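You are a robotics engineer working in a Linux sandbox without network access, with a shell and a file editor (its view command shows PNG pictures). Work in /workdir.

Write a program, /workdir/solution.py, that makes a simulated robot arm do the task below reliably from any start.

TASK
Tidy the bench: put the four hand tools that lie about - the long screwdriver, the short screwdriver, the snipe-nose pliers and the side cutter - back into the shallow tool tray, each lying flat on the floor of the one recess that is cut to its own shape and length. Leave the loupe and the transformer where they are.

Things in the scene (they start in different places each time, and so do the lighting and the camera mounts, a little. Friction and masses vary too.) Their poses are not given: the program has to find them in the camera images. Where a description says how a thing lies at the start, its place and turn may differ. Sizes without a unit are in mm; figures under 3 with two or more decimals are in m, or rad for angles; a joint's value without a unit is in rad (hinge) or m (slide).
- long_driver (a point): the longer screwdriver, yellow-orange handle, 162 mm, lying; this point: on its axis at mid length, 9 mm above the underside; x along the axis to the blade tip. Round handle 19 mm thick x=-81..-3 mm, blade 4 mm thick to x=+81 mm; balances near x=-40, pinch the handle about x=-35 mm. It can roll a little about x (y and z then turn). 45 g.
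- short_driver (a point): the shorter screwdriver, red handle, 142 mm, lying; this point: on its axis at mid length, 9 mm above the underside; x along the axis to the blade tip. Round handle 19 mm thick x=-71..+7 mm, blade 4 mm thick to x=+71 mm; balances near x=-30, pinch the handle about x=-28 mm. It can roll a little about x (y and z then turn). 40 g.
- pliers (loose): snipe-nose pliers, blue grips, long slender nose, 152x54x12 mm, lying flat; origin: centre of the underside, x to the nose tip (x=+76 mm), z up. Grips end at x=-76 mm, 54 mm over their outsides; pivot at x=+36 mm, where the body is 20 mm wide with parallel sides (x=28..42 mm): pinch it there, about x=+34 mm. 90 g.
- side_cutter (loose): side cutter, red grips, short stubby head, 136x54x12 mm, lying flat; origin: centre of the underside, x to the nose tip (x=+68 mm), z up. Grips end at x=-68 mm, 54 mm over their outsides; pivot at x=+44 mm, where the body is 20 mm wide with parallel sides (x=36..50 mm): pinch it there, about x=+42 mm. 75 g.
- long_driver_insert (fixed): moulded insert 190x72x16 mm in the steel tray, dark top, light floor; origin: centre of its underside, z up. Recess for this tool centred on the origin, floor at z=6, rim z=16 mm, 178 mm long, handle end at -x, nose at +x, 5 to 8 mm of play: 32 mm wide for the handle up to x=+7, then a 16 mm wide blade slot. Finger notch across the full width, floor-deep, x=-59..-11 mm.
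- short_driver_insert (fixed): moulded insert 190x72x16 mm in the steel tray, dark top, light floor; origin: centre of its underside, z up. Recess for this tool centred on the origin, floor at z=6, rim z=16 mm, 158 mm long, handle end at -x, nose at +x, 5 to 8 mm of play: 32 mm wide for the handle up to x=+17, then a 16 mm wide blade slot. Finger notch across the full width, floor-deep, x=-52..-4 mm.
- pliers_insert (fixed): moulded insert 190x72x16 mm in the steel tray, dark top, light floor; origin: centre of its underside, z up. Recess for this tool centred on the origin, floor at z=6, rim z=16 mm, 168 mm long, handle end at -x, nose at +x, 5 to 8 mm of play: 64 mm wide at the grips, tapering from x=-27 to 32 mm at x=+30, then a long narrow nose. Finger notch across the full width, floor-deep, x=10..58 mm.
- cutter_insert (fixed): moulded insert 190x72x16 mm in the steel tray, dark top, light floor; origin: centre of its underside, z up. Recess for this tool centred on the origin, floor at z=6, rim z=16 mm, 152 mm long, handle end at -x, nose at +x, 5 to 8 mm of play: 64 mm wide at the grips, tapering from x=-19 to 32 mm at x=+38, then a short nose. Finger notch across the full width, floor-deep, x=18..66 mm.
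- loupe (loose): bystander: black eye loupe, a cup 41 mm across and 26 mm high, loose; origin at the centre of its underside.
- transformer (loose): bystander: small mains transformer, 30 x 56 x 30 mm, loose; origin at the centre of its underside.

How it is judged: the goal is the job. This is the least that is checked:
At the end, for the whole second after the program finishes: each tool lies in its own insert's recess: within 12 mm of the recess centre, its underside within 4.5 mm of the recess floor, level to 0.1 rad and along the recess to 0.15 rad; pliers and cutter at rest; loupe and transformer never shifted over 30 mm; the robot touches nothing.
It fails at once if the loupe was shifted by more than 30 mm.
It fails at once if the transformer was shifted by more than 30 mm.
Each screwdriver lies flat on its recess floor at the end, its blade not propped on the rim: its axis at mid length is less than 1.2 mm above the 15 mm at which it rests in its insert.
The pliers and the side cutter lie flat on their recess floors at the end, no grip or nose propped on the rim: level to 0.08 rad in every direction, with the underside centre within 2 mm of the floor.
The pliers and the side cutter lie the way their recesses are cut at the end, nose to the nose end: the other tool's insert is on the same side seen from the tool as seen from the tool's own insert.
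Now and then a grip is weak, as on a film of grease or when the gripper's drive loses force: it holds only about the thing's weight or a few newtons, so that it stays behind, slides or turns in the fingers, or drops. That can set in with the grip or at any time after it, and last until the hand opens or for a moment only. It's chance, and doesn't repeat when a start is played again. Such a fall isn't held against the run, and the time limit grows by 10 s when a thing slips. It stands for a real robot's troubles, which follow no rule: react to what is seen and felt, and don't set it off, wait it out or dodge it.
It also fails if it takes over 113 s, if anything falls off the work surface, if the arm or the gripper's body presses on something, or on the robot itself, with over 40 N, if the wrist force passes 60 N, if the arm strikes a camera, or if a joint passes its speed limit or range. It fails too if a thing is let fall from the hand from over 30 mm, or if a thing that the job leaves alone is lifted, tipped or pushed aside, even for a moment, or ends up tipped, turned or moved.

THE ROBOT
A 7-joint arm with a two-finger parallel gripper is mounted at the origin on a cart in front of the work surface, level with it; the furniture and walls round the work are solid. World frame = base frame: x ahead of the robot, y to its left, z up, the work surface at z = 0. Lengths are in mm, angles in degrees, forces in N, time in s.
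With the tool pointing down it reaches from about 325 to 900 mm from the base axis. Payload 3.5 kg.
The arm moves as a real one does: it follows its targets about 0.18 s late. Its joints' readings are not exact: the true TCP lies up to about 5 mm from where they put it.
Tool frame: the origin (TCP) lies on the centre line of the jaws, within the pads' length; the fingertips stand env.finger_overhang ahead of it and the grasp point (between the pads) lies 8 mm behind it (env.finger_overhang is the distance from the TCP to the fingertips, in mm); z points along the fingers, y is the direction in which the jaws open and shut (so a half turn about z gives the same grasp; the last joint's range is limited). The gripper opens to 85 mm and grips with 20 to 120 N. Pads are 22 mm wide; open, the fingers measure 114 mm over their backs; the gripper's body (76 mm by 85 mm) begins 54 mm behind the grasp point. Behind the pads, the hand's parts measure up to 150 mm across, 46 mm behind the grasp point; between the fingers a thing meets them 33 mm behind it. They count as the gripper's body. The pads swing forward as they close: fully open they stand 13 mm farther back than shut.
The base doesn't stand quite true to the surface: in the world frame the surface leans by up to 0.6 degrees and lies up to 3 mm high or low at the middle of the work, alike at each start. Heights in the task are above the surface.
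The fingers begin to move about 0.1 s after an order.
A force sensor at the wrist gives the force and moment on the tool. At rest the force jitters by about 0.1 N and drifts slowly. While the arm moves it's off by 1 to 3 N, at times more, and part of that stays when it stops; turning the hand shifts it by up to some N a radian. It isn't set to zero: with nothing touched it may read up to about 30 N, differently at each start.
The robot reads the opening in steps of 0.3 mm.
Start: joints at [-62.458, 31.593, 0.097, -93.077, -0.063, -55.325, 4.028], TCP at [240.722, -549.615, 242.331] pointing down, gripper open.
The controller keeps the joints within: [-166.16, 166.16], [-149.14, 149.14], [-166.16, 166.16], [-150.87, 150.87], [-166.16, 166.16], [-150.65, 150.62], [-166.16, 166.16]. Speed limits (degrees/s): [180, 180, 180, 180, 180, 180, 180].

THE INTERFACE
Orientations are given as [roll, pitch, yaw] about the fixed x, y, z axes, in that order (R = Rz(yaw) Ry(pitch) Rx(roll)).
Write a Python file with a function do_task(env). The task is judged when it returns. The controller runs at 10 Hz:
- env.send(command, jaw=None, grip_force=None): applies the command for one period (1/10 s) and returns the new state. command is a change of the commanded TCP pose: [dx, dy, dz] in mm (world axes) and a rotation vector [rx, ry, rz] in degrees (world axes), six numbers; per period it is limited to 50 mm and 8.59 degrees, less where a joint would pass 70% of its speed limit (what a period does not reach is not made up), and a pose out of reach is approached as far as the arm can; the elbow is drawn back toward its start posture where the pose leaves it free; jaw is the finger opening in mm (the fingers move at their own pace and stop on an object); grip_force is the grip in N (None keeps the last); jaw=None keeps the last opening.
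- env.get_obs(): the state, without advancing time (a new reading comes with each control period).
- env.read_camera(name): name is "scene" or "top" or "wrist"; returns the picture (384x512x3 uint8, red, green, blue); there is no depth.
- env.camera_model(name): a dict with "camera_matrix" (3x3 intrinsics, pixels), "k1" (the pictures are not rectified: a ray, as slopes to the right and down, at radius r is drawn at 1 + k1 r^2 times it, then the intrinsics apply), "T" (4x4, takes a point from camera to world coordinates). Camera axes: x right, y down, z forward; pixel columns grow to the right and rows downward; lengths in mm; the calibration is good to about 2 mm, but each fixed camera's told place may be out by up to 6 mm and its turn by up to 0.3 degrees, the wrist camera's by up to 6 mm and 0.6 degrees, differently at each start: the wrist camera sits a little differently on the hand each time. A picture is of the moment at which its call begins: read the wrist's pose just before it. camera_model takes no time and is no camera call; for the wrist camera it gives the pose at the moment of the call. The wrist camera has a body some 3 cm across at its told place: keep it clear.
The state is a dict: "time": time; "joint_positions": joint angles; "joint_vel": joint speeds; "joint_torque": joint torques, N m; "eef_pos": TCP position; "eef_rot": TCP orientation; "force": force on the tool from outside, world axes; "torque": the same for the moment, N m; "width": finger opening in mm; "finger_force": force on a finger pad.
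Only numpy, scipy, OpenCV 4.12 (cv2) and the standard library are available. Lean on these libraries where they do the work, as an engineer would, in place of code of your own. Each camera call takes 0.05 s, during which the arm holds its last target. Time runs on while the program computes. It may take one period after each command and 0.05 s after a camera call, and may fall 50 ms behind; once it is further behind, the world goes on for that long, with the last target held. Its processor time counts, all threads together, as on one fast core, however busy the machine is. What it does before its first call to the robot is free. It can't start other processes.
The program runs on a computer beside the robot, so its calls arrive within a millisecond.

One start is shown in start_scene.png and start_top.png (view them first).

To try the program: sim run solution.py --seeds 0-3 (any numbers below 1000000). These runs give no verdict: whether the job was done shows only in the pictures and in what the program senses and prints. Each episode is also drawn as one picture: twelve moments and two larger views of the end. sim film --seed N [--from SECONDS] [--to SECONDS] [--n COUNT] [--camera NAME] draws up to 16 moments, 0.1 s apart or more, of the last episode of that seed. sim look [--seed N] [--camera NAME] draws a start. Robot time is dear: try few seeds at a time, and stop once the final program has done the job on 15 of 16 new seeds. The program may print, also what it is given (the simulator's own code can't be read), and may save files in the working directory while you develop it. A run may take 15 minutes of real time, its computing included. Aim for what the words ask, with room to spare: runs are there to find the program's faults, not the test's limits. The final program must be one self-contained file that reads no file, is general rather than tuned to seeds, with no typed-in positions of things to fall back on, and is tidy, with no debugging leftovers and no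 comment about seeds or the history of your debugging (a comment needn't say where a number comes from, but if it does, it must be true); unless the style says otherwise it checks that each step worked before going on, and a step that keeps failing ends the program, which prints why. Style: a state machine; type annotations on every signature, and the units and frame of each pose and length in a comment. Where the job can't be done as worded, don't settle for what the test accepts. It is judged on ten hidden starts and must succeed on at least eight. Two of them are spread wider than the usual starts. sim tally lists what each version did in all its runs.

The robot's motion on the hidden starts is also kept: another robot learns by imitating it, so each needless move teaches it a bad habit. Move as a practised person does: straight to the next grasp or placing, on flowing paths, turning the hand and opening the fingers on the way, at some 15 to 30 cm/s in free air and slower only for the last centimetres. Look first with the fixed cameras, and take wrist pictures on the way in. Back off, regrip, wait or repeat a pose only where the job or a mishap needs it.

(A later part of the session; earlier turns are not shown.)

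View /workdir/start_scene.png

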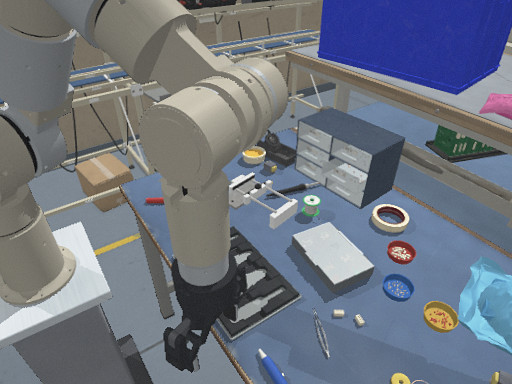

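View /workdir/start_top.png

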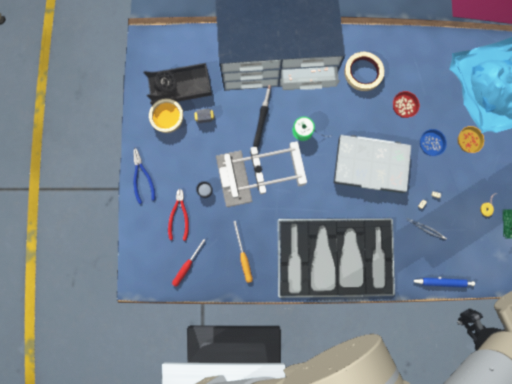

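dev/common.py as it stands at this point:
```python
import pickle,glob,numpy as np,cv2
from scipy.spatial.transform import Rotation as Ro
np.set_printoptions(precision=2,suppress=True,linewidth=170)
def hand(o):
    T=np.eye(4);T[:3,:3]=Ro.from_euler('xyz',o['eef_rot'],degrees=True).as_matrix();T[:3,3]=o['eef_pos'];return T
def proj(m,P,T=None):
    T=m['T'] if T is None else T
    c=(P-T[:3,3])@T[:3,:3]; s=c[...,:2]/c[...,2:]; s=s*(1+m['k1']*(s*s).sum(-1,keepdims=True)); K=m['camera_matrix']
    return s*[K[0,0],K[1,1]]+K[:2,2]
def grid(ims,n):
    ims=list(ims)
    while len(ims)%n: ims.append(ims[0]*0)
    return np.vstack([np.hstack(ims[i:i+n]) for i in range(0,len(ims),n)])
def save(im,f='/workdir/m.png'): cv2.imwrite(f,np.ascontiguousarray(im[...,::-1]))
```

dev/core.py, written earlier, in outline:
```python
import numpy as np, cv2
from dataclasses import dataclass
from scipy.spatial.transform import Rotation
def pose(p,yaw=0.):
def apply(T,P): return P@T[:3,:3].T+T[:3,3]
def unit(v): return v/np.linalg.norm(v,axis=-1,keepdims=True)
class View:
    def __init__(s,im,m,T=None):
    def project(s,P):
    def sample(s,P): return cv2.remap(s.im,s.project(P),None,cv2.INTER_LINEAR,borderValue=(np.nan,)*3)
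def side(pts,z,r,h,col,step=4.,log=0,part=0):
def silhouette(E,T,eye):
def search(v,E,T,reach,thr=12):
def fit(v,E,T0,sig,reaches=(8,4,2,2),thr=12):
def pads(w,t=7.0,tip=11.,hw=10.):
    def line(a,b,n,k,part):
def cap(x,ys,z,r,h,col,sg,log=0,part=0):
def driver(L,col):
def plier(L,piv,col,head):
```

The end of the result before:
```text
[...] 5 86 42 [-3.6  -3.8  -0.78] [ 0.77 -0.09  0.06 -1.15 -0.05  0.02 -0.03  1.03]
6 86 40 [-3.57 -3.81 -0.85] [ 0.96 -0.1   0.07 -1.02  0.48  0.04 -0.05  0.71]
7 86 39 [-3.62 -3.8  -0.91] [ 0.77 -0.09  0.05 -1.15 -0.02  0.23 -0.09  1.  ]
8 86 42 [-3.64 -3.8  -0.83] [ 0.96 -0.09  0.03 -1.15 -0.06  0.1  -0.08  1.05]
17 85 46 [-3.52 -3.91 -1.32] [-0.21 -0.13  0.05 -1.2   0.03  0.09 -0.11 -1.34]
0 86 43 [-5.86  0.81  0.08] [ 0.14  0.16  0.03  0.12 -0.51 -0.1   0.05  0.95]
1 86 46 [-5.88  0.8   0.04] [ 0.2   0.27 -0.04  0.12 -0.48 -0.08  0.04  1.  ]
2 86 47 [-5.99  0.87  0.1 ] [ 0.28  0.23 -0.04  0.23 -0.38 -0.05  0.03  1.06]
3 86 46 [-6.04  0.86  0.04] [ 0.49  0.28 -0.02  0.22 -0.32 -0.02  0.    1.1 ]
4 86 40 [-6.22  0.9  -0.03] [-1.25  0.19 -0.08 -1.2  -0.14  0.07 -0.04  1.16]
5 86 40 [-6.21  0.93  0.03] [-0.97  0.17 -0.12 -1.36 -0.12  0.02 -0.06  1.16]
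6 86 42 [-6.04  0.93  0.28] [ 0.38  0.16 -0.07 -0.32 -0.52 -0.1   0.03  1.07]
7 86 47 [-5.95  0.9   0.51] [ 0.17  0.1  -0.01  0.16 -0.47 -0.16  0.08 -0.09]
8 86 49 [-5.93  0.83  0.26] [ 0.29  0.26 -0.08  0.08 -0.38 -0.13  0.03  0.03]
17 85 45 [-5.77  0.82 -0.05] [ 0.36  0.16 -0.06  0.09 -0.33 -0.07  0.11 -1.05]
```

```bash
cd /workdir; cat > dev/survey2.py <<'E'
import numpy as np, pickle, time
from scipy.spatial.transform import Rotation as Ro
def do_task(env):
    np.set_printoptions(precision=2,suppress=True,linewidth=150)
    o=env.get_obs(); log=[]; pics=[]
    def pic(n='wrist'):
        o=env.get_obs(); m=env.camera_model(n); pics.append((n,o,m,env.read_camera(n)))
    cp=np.array([240.722,-549.615,242.331]); cR=Ro.from_euler('xyz',[180,0,o['eef_rot'][2]],degrees=True)
    def go(p,yaw,T,jaw=None,hold=4,show=False):
        nonlocal cp,cR
        p0=cp.copy();R0=cR; R1=Ro.from_euler('xyz',[180,0,yaw],degrees=True); rv=(R1*R0.inv()).as_rotvec()
        n=int(T*10)
        for i in range(1,n+1+hold):
            s=min(i/n,1); s=s*s*(3-2*s)
            pn=p0+(np.array(p)-p0)*s; Rn=Ro.from_rotvec(rv*s)*R0
            o=env.send(list(pn-cp)+list((Rn*cR.inv()).as_rotvec(degrees=True)),jaw=jaw,grip_force=60)
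            cp,cR=pn,Rn
            if show: print('   ',round(o['time'],2),cp[2].round(2),o['eef_pos'],o['force'],o['torque'],round(o['width'],1),round(o['finger_force'],1))
        pic(); print(p,yaw,o['eef_pos'],o['eef_rot'],o['force'],o['width'])
    def touch():
        nonlocal cp
        f0=env.get_obs()['force'][2]
        for i in range(20):
            o=env.send([0,0,-1,0,0,0]); cp=cp+[0,0,-1]; print('  t',cp[2],o['eef_pos'],o['force'][2]-f0)
            if o['force'][2]-f0>4: break
        for i in range(3):
            o=env.send([0]*6); print('  h',cp[2],o['eef_pos'],o['force'][2]-f0)
    def at(x,y,yaw,d): return [x+d*np.cos(np.radians(yaw)),y+d*np.sin(np.radians(yaw))]
    c=at(465.5,5,9.3,42)
    go(c+[110],9.3,2.8,jaw=40); go(c+[50],9.3,.6); go(c+[19],9.3,.6); touch()
    go(c+[15],9.3,.2,hold=1); go(c+[15],9.3,.2,jaw=0,hold=6,show=True); go(c+[55],9.3,.6,show=True)
    t=at(473-109.5*np.sin(np.radians(-3.3)),-250.4+109.5,-3.3,42)
    go(t+[58],-3.3,1.); go(t+[29],-3.3,.6); touch(); go(t+[cp[2]+1.5],-3.3,.2,jaw=32,show=True); go(t+[60],-3.3,.5)
    c=at(425,212.7,-10,-35)
    go(c+[100],-10,1.8,jaw=40); go(c+[19],-10,.9); touch();go(c+[16],-10,.2,hold=1); go(c+[16],-10,.2,jaw=0,hold=6,show=True); go(c+[55],-10,.6)
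    t=at(473-2.1,-250.4-36.5,-3.3,-35)
    go(t+[65],-3.3,2.4); go(t+[30],-3.3,.6); touch(); go(t+[cp[2]+1.5],-3.3,.2,jaw=32); go(t+[70],-3.3,.5)
    pickle.dump((log,pics),open('/workdir/data/s2.pkl','wb'))
E
sim run dev/survey2.py --seeds 0; cd /workdir; python3 -c "
import sys;sys.path.insert(0,'dev')
from common import *
l,p=pickle.load(open('data/s2.pkl','rb'));print(len(p));save(grid([p[i][3] for i in (1,2,4,5,6,7,8,9,11,13,14,15,16,17,18)],4))"
```

View /workdir/m.png

```text
seed 0: ran (29.15 s)
  peaks (forces smoothed over 0.04 s; joint_speed as a share of its limit): {'wrist_N': 38.53, 'joint_speed': 0.26}
  printed:
    [np.float64(506.94794008908593), np.float64(11.787360486341168), 110] 9.3 [506.88  11.19 110.23] [179.99  -0.02   9.22] [  6.04  12.37 -21.87] 40.04
    [np.float64(506.94794008908593), np.float64(11.787360486341168), 50] 9.3 [507.2   11.83  50.86] [179.99  -0.07   9.27] [  6.21  12.76 -21.55] 40.04
    [np.float64(506.94794008908593), np.float64(11.787360486341168), 19] 9.3 [507.26  11.83  19.48] [180.    -0.05   9.27] [  5.98  12.58 -21.83] 40.04
      t 18.0 [507.34  11.85  19.24] -0.31575069964134883
      t 17.0 [507.12  11.81  18.67] 0.1965844329757509
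      t 16.0 [506.91  11.79  17.69] -0.26094184101084394
      t 15.0 [506.9   11.8   16.64] -0.4959653520907601
      t 14.0 [506.89  11.8   15.63] -0.6984405060161443
      t 13.0 [506.91  11.81  14.64] -0.48037359784007094
      t 12.0 [506.93  11.8   13.66] -0.4155447596758357
      t 11.0 [506.94  11.8   12.67] -0.5222374119695203
      t 10.0 [506.94  11.81  11.68] -0.5665006979964602
      t 9.0 [506.97  11.74  10.77] 9.421585793602206
      h 9.0 [506.98  11.73  10.7 ] 17.28692031789037
      h 9.0 [506.99  11.73  10.67] 21.469494204304635
      h 9.0 [506.99  11.73  10.66] 22.80867506063855
    [np.float64(506.94794008908593), np.float64(11.787360486341168), 15] 9.3 [506.86  11.83  12.16] [180.     0.     9.27] [  5.49  12.69 -21.26] 40.04
        7.1 15.0 [507.13  11.77  14.35] [  5.85  13.01 -21.5 ] [ 0.25 -0.18 -0.03] 40.0 0.0
        7.2 15.0 [506.98  11.79  14.65] [  5.84  13.03 -21.95] [ 0.25 -0.17 -0.05] 26.6 0.0
        7.3 15.0 [507.13  11.72  15.07] [  6.67  12.52 -21.98] [ 0.22 -0.24 -0.04] 16.0 57.0
        7.4 15.0 [507.08  11.73  15.06] [  5.98  12.37 -21.86] [ 0.23 -0.19 -0.03] 16.0 57.0
        7.5 15.0 [507.    11.86  15.09] [  6.15  12.26 -22.22] [ 0.23 -0.19 -0.04] 16.0 56.9
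        7.6 15.0 [507.05  11.85  15.27] [  6.05  12.57 -22.31] [ 0.23 -0.16 -0.04] 16.0 57.0
        7.7 15.0 [507.1   11.84  15.27] [  6.1   12.66 -22.33] [ 0.23 -0.18 -0.04] 16.0 57.0
        7.8 15.0 [507.09  11.84  15.16] [  6.52  13.   -22.36] [ 0.27 -0.2  -0.05] 16.0 57.0
    [np.float64(506.94794008908593), np.float64(11.787360486341168), 15] 9.3 [507.09  11.84  15.16] [-180.     -0.03    9.26] [  6.52  13.   -22.36] 16.016000000000002
        7.95 17.96 [506.96  11.81  15.11] [  6.4   12.9  -22.33] [ 0.24 -0.2  -0.06] 16.0 57.0
        8.05 25.37 [506.11  11.75  15.91] [  6.1   13.29 -23.64] [ 0.26 -0.23 -0.05] 16.0 57.2
        8.15 35.0 [505.97  11.69  20.69] [  5.03  12.12 -23.12] [ 0.23 -0.24 -0.05] 16.0 56.7
        8.25 44.63 [506.61  11.68  29.02] [  6.18  11.87 -22.67] [ 0.23 -0.23 -0.03] 16.0 56.7
        8.35 52.04 [507.21  11.74  38.6 ] [  4.99  11.42 -21.94] [ 0.23 -0.25 -0.03] 16.0 56.7
        8.45 55.0 [507.6   11.8   47.06] [  5.11  12.64 -21.83] [ 0.26 -0.22 -0.04] 16.0 56.8
        8.55 55.0 [507.68  11.84  52.37] [  5.95  12.57 -22.56] [ 0.24 -0.21 -0.05] 16.0 56.8
        8.65 55.0 [507.27  11.85  54.17] [  5.91  11.87 -22.84] [ 0.23 -0.22 -0.04] 16.0 56.8
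        8.75 55.0 [506.74  11.8   54.32] [  6.03  12.72 -22.91] [ 0.22 -0.22 -0.03] 16.0 56.8
        8.85 55.0 [506.7   11.75  54.5 ] [  5.95  12.77 -22.88] [ 0.23 -0.23 -0.05] 16.0 56.8
    [np.float64(506.94794008908593), np.float64(11.787360486341168), 55] 9.3 [506.7   11.75  54.5 ] [-180.      0.03    9.26] [  5.95  12.77 -22.88] 16.016000000000002
    [np.float64(521.2336172498618), np.float64(-143.31768913230184), 58] -3.3 [ 521.  -142.8   58.2] [179.98  -0.    -3.32] [  6.24  12.5  -22.33] 16.016000000000002
    [np.float64(521.2336172498618), np.float64(-143.31768913230184), 29] -3.3 [ 521.49 -143.4    29.46] [179.99  -0.04  -3.32] [  5.57  12.72 -22.91] 16.016000000000002
      t 28.0 [ 521.43 -143.36   29.24] -0.6956611266864456
      t 27.0 [ 521.43 -143.36   28.67] -0.04998989655381081
      t 26.0 [ 521.3  -143.32   27.68] -0.09999045700575948
      t 25.0 [ 521.23 -143.32   26.64] 0.10639072108749303
      t 24.0 [ 521.22 -143.32   25.64] -0.2633974422484897
      t 23.0 [ 521.23 -143.33   24.66] -0.32488985082123634
      t 22.0 [ 521.24 -143.33   23.69] 0.1415133026951345
      t 21.0 [ 521.28 -143.37   23.44] 14.080411457474778
      h 21.0 [ 521.3 -143.4   23.3] 22.150603244379873
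      h 21.0 [ 521.3  -143.41   23.23] 25.740897829699737
      h 21.0 [ 521.31 -143.42   23.22] 26.623924073173566
        12.6 21.75 [ 521.31 -143.42   23.21] [ 2.86 17.26  4.03] [ 1.16  0.57 -0.01] 16.0 60.0
        12.7 22.5 [ 521.3  -143.35   21.36] [  5.61  12.51 -22.36] [ 0.26 -0.1  -0.01] 29.5 0.0
        12.8 22.5 [ 521.73 -143.31   21.79] [  6.66  13.31 -21.31] [ 0.26 -0.19 -0.03] 32.0 0.0
        12.9 22.5 [ 521.   -143.27   21.61] [  6.02  12.79 -21.64] [ 0.24 -0.13 -0.02] 32.0 0.0
        13.0 22.5 [ 521.05 -143.12   21.89] [  6.18  12.53 -21.8 ] [ 0.24 -0.14 -0.  ] 32.0 0.0
        13.1 22.5 [ 521.13 -143.23   22.17] [  6.31  12.84 -21.8 ] [ 0.24 -0.16 -0.02] 32.0 0.0
    [np.float64(521.2336172498618), np.float64(-143.31768913230184), np.float64(22.5)] -3.3 [ 521.13 -143.23   22.17] [-179.99    0.     -3.35] [  6.31  12.84 -21.8 ] 32.032000000000004
    [np.float64(521.2336172498618), np.float64(-143.31768913230184), 60] -3.3 [ 520.9  -143.22   59.34] [-179.99    0.05   -3.34] [  5.5   13.22 -21.66] 32.032000000000004
    [np.float64(390.5317286445727), np.float64(218.77768621834255), 100] -10 [391.01 218.49 100.24] [-179.99   -0.04  -10.08] [  6.13  12.64 -21.91] 40.04
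    [np.float64(390.5317286445727), np.float64(218.77768621834255), 19] -10 [390.82 219.12  19.69] [-179.94   -0.05  -10.05] [  5.77  12.52 -22.39] 40.04
      t 18.0 [390.73 219.02  19.34] 0.4124993746469485
      t 17.0 [390.71 218.97  18.71] 0.1680246518818329
      t 16.0 [390.6  218.87  17.71] 0.643371536310088
      t 15.0 [390.54 218.8   16.66] 0.5626964342488421
      t 14.0 [390.53 218.77  15.65] -0.08551615854885597
      t 13.0 [390.54 218.77  14.66] 0.5578945782434488
      t 12.0 [390.54 218.77  13.68] 0.5422417241267716
      t 11.0 [390.55 218.78  12.69] 0.6617941762571817
      t 10.0 [390.55 218.78  11.69] 0.6602163121388891
      t 9.0 [390.55 218.78  10.69] 0.27582050134419234
      t 8.0 [390.55 218.78   9.69] 0.25463187465966186
      t 7.0 [390.56 218.77   9.28] 17.52597094364963
      h 7.0 [390.57 218.76   9.21] 30.50050407325065
      h 7.0 [390.57 218.75   9.18] 35.57311718258089
      h 7.0 [390.58 218.75   9.17] 37.95610935508539
    [np.float64(390.5317286445727), np.float64(218.77768621834255), 16] -10 [390.36 219.01  12.04] [-179.98    0.05  -10.04] [  6.04  13.03 -21.5 ] 40.04
        19.65 16.0 [390.82 218.96  15.22] [  6.18  13.28 -21.22] [ 0.26 -0.13 -0.01] 40.0 0.0
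        19.75 16.0 [390.64 218.92  15.56] [  5.88  12.91 -21.56] [ 0.29 -0.12 -0.  ] 26.6 0.0
        19.85 16.0 [390.77 218.91  15.93] [  6.97  13.31 -22.1 ] [ 0.3  -0.24 -0.01] 16.3 58.6
        19.95 16.0 [390.54 218.69  15.9 ] [  5.69  12.41 -21.72] [ 0.26 -0.1   0.02] 16.3 58.6
        20.05 16.0 [390.44 218.56  15.89] [  5.84  13.03 -21.69] [ 0.3  -0.13 -0.  ] 16.3 58.6
        20.15 16.0 [390.36 218.39  15.91] [  6.22  12.8  -21.94] [ 0.28 -0.12  0.01] 16.3 58.6
        20.25 16.0 [390.38 218.32  16.01] [  5.97  13.15 -22.17] [ 0.27 -0.12 -0.  ] 16.3 58.6
        20.35 16.0 [390.32 218.47  16.06] [  6.    12.91 -22.22] [ 0.25 -0.13  0.  ] 16.3 58.6
    [np.float64(390.5317286445727), np.float64(218.77768621834255), 16] -10 [390.32 218.47  16.06] [179.95   0.   -10.03] [  6.    12.91 -22.22] 16.302
    [np.float64(390.5317286445727), np.float64(218.77768621834255), 55] -10 [390.29 218.62  54.47] [179.96   0.03 -10.03] [  6.1   13.43 -22.01] 16.302
    [np.float64(435.958036418509), np.float64(-284.8852590564151), 65] -3.3 [ 435.8  -284.44   65.01] [-179.99    0.     -3.3 ] [  6.51  12.91 -21.87] 16.302
    [np.float64(435.958036418509), np.float64(-284.8852590564151), 30] -3.3 [ 436.23 -285.02   30.54] [179.98  -0.05  -3.33] [  5.98  12.75 -22.29] 16.302
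      t 29.0 [ 436.25 -285.02   30.27] 0.04695248788208417
      t 28.0 [ 436.07 -284.94   29.69] 0.09002482554122793
      t 27.0 [ 436.  -284.9   28.7] 0.12381115142922638
      t 26.0 [ 435.95 -284.86   27.64] 0.9251983480955523
      t 25.0 [ 435.94 -284.86   26.63] 0.355295787810185
      t 24.0 [ 435.95 -284.88   25.76] 9.257289317572177
      h 24.0 [ 435.98 -284.95   25.67] 17.514650931120308
      h 24.0 [ 435.99 -284.96   25.63] 20.907287986866347
      h 24.0 [ 435.99 -284.96   25.62] 22.275441015473604
    [np.float64(435.958036418509), np.float64(-284.8852590564151), np.float64(25.5)] -3.3 [ 436.01 -284.93   25.38] [179.99  -0.02  -3.33] [  5.46  12.66 -21.66] 32.032000000000004
    [np.float64(435.958036418509), np.float64(-284.8852590564151), 70] -3.3 [ 435.77 -284.78   69.49] [-179.98    0.02   -3.34] [  5.93  12.84 -21.7 ] 32.032000000000004
seed 0 drawn, picture: /workdir/pics/film_5_0.png
1 run
19
```

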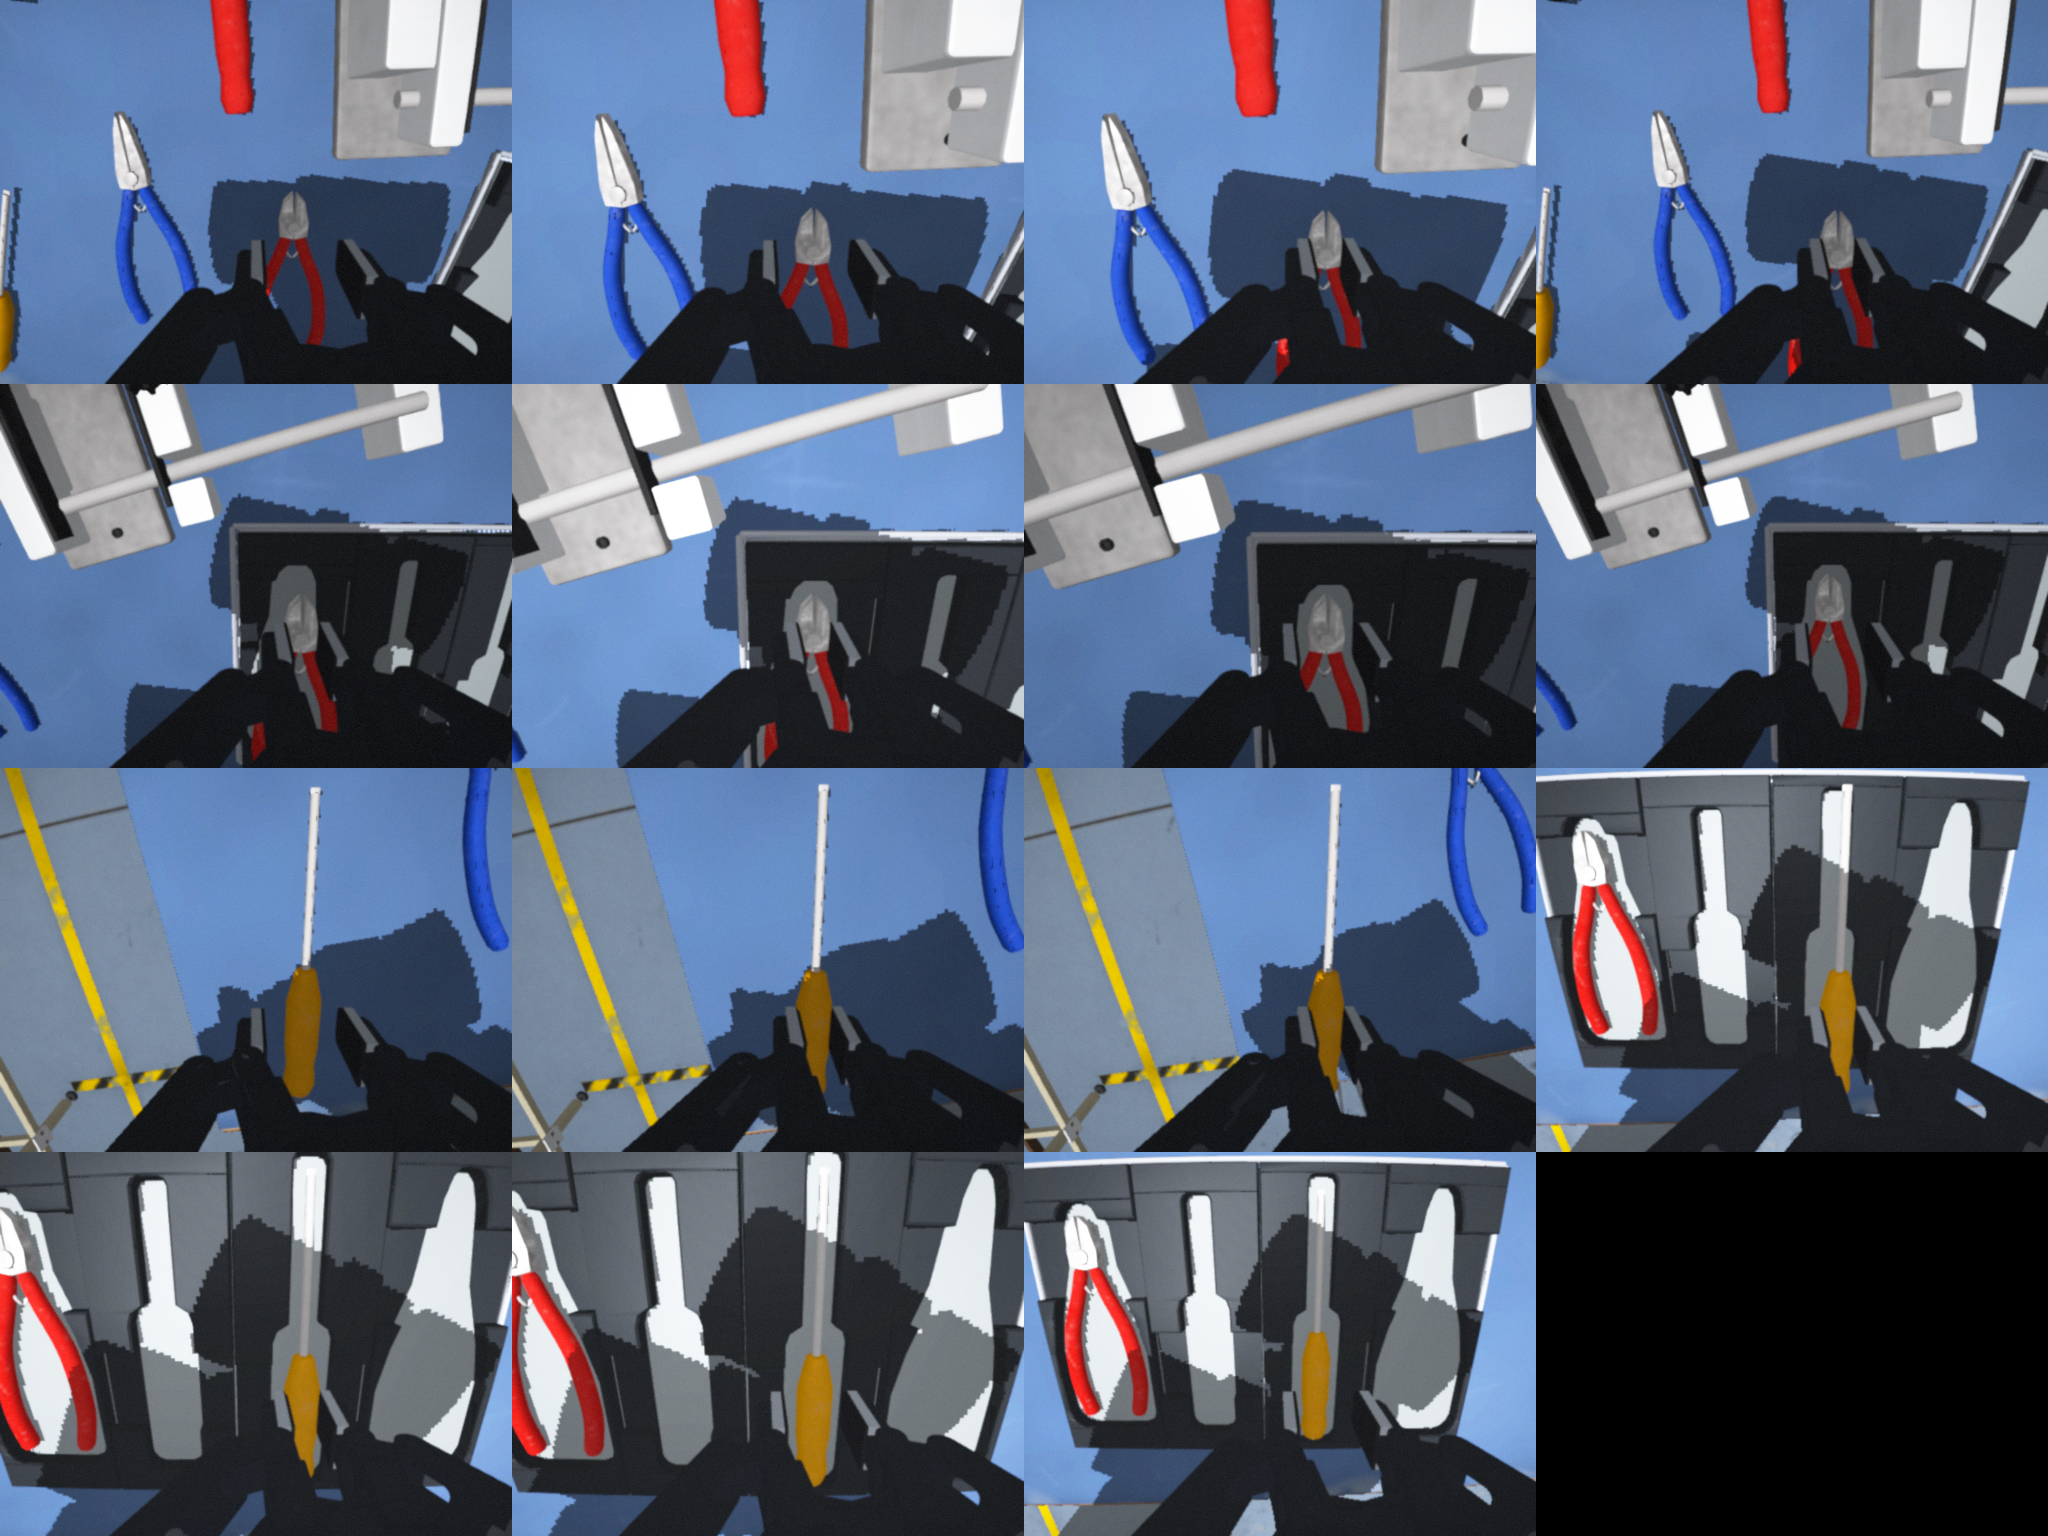

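```bash
cd /workdir; cat > dev/a7.py <<'E'
from common import *
from core import *
l,P=pickle.load(open('data/s2.pkl','rb')); off=np.array([-4.25,2.13,-1.5])
def view(i):
    _,o,m,im=P[i];H=hand(o);return View(im,m,H@pose(-off)@np.linalg.inv(H)@m['T']),H,o
def tri(obs):
    A=0;b=0
    for i,u in obs:
        v=view(i)[0];q=cv2.undistortPoints(np.array([[u]],float),v.K,np.array([v.k1,0,0,0]))[0,0];d=unit(v.T[:3,:3]@np.r_[q,1]);M=np.eye(3)-np.outer(d,d);A=A+M;b=b+M@v.T[:3,3]
    return np.linalg.solve(A,b)
print('block',tri([(6,(168,101)),(7,(141,99))]),'rail end',tri([(6,(60,122)),(7,(6,132))]),'base corner',tri([(6,(76,182)),(7,(40,197))]),'jaw',tri([(1,(459,146)),(6,(53,168))]))
out=[]
for i in (0,1,4,8,13,15):
    v,H,o=view(i);w=o['width'];im=(255*(P[i][3]/255.)**.6).astype(np.uint8);h=w/2;tip=11-(56.8-np.sqrt(57.15**2-(h-6)**2))
    for g in(-1,1):
        for pts in ([(11,h,tip),(11,h+9,tip),(11,h,tip-38),(11,h+15,tip-10),(11,h+15,tip-38)],[(18,h+3,tip-40),(18,h+24,tip-36),(20,4,-62),(20,65,-62)],[(38,0,-66),(38,45,-66),(38,0,-80),(38,45,-80)]):
            p=np.array(pts,float)*[1,g,1];p=np.vstack([p,p*[-1,1,1]])
            cv2.polylines(im,[cv2.convexHull(v.project(apply(H,p)).round().astype(np.int32))],True,(255,255,0))
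    out.append(cv2.resize(im[190:,80:],None,fx=2,fy=2))
save(grid(out,2))
for n,T0,ids in (('cutter',pose([465.5,5,1],9.3),(0,1,2)),('long',pose([425,212.7,1],-10),(10,11))):
  for i in ids:
    v=view(i)[0];T,r,ok,Q,b=fit(v,TOOLS[n],T0,[9,9,5,1,1,3],(4,3,2,2));print(n,i,T[:3,3],(ok&(abs(r)<1)).mean())
E
python3 dev/a7.py
```

View /workdir/m.png

```bash
cd /workdir; mkdir -p data/tops; for s in $(seq 6 29); do f=$(sim look --seed $s --camera top | awk '{print $2}'); mv $f data/tops/$s.png; done; for s in 0 1 2 3 4 5; do cp pics/look_$((s+1)).png data/tops/$s.png; done; python3 -c "
import sys;sys.path.insert(0,'dev')
from common import *
save(grid([cv2.imread(f'data/tops/{s}.png')[70:330,100:440,::-1] for s in range(6,30)],6),'m2.png')
for f in sorted(glob.glob('data/s1*')): print(pickle.load(open(f,'rb'))[1][0][2]['T'][:3])"
```

View /workdir/m2.png

```text
block [605.98 -86.29  61.83] rail end [599.76 -38.52  63.77] base corner [565.48 -15.84  29.41] jaw [580.54 -33.74  68.76]
cutter 0 [466.18   5.09   1.54] 0.74
cutter 1 [466.06   4.86   1.2 ] 0.68
cutter 2 [466.27   4.73   1.15] 0.53
long 10 [424.84 212.09   0.5 ] 1.0
long 11 [424.82 211.65   0.13] 1.0
```

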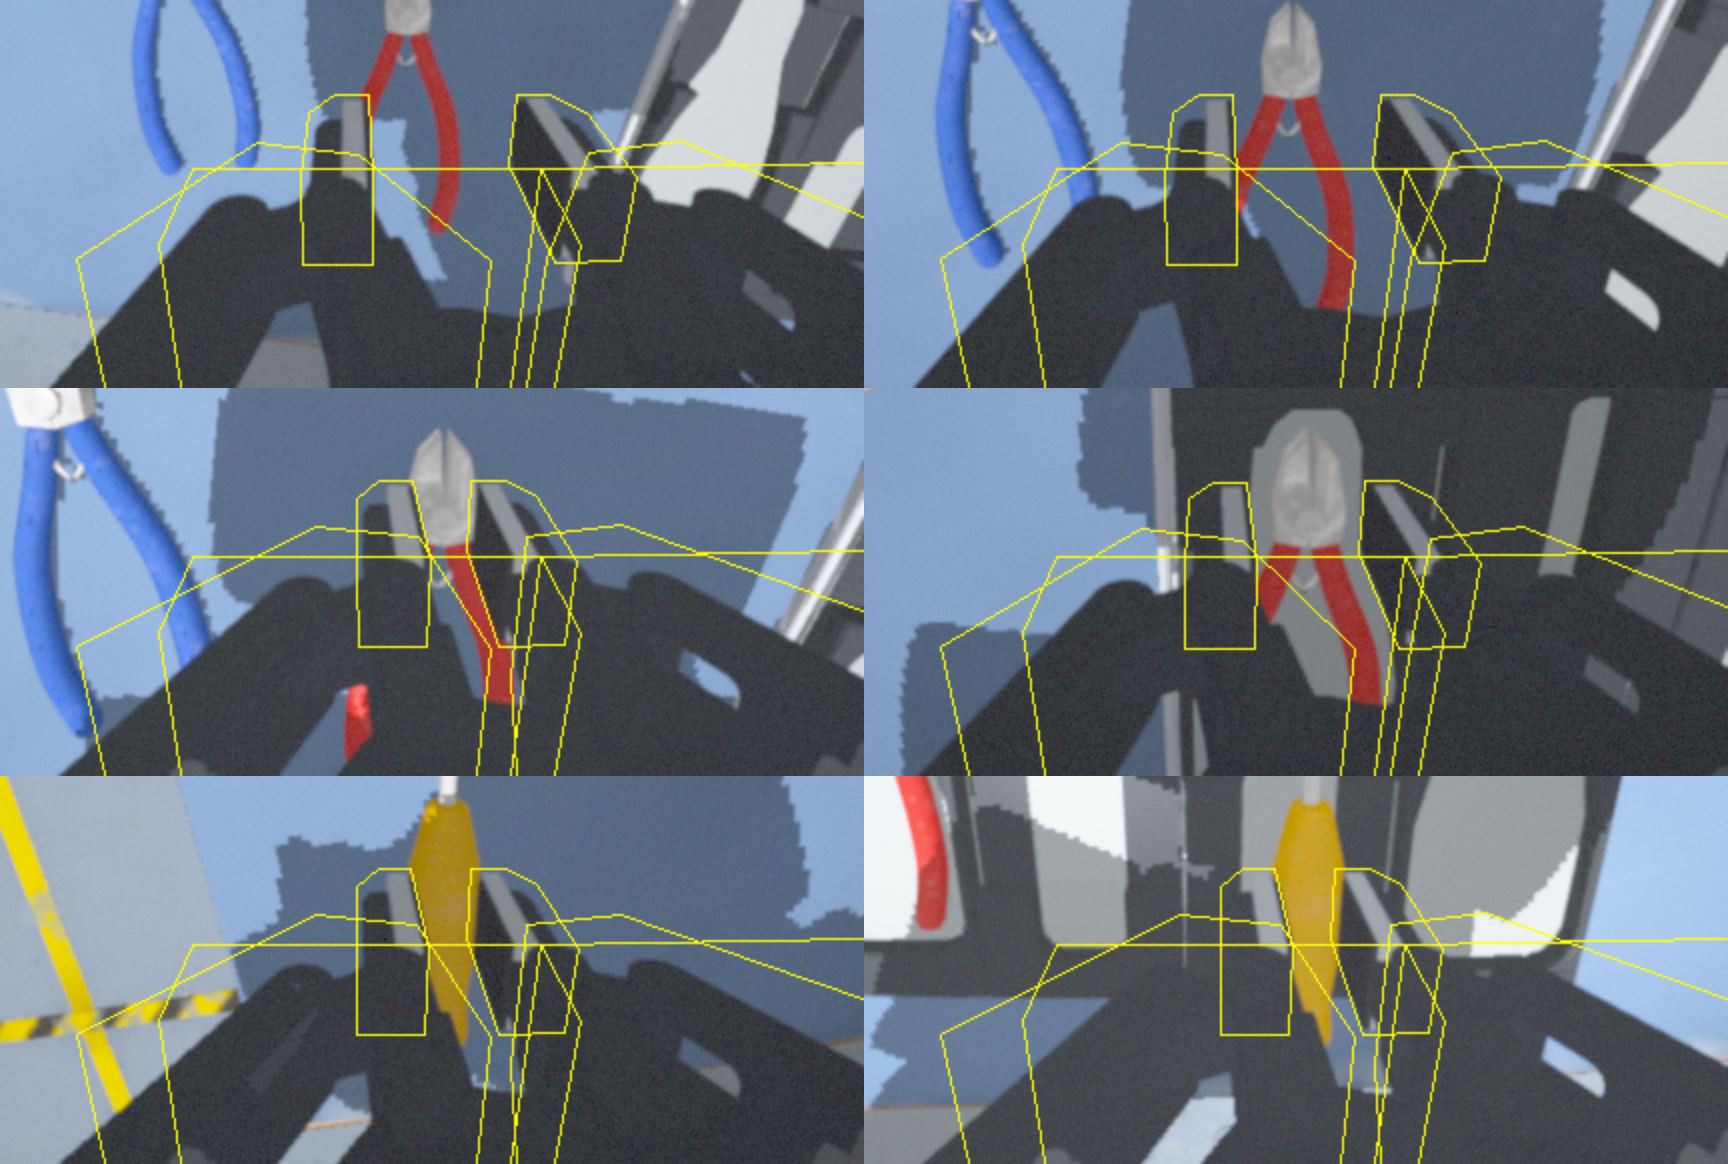

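```text
[[   0.     -0.99    0.16  399.02]
 [  -1.     -0.     -0.    -62.43]
 [   0.01   -0.16   -0.99 1338.57]]
[[  -0.02   -0.99    0.14  398.82]
 [  -1.      0.02   -0.01  -73.13]
 [   0.01   -0.14   -0.99 1334.12]]
[[  -0.03   -0.99    0.16  384.94]
 [  -1.      0.03   -0.    -80.57]
 [  -0.     -0.16   -0.99 1362.94]]
```

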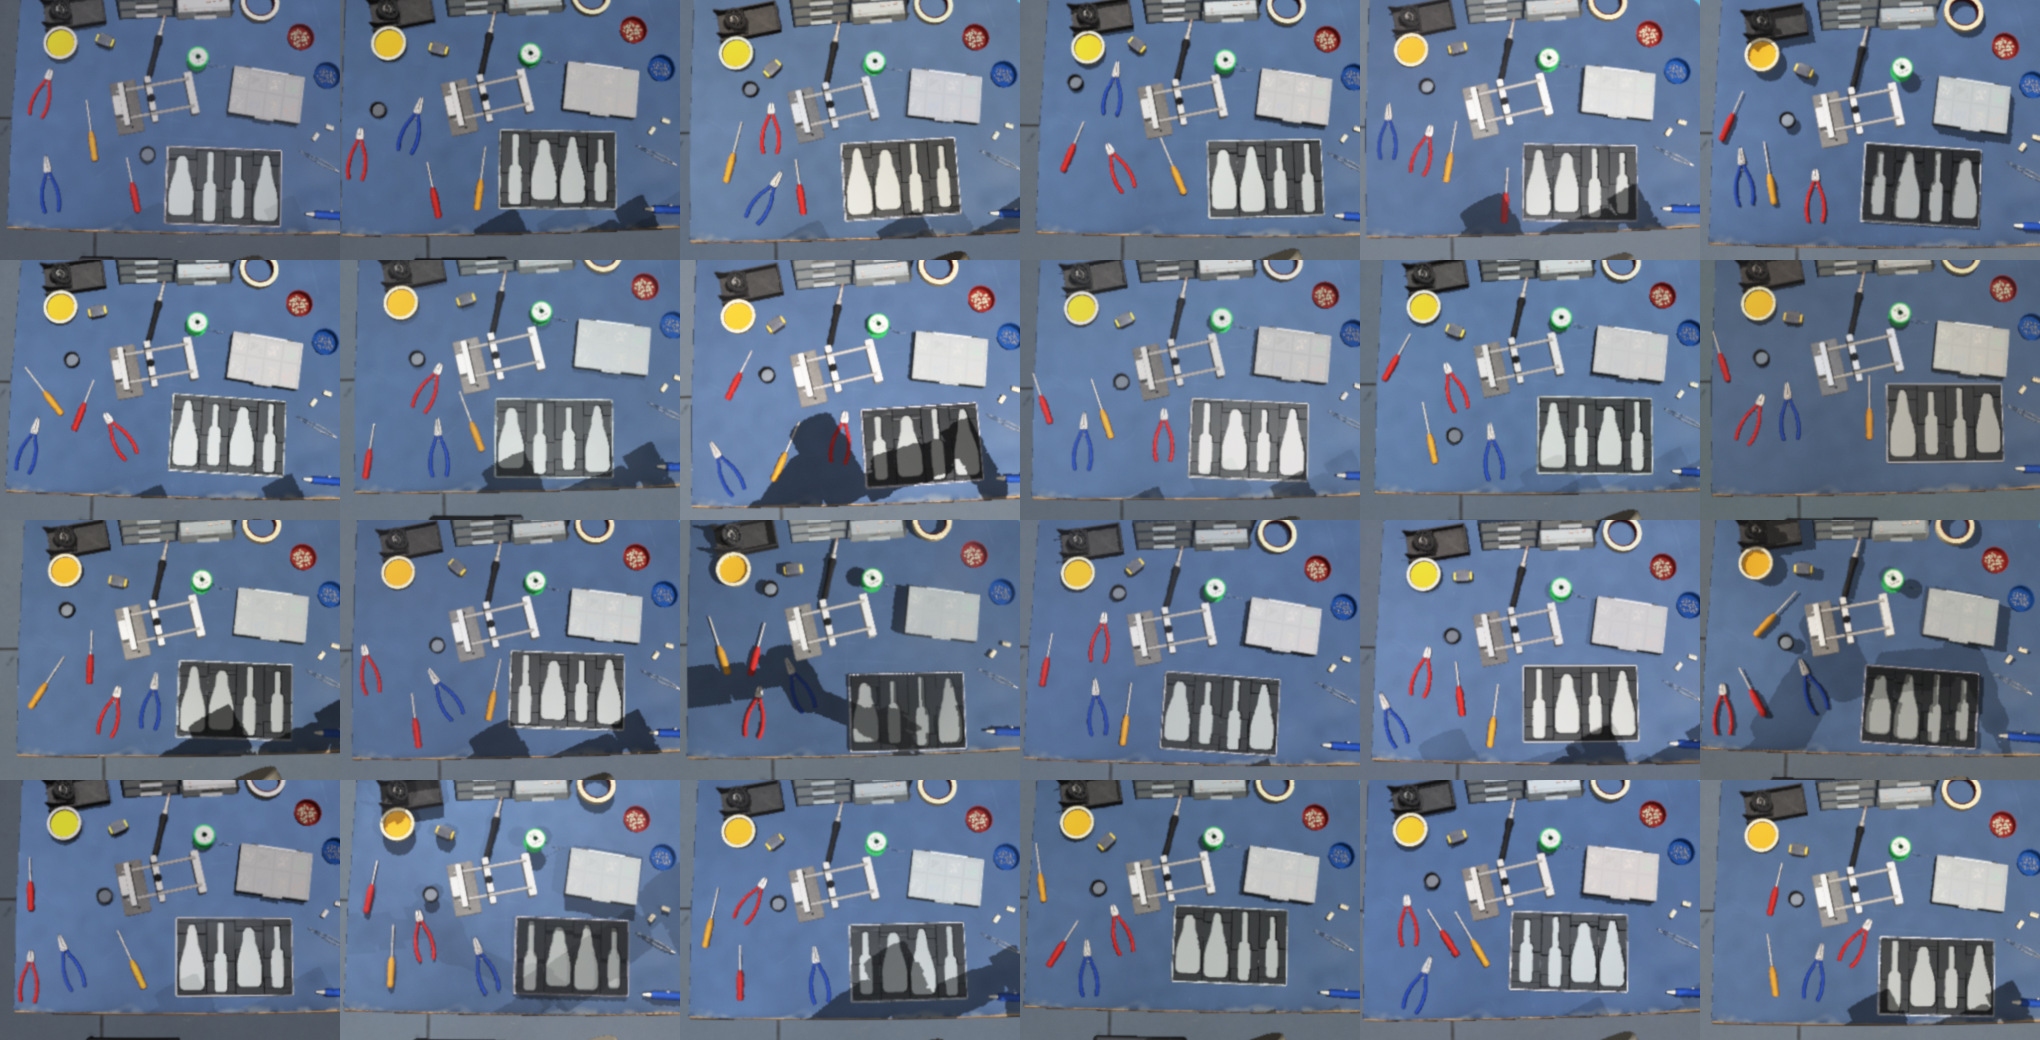

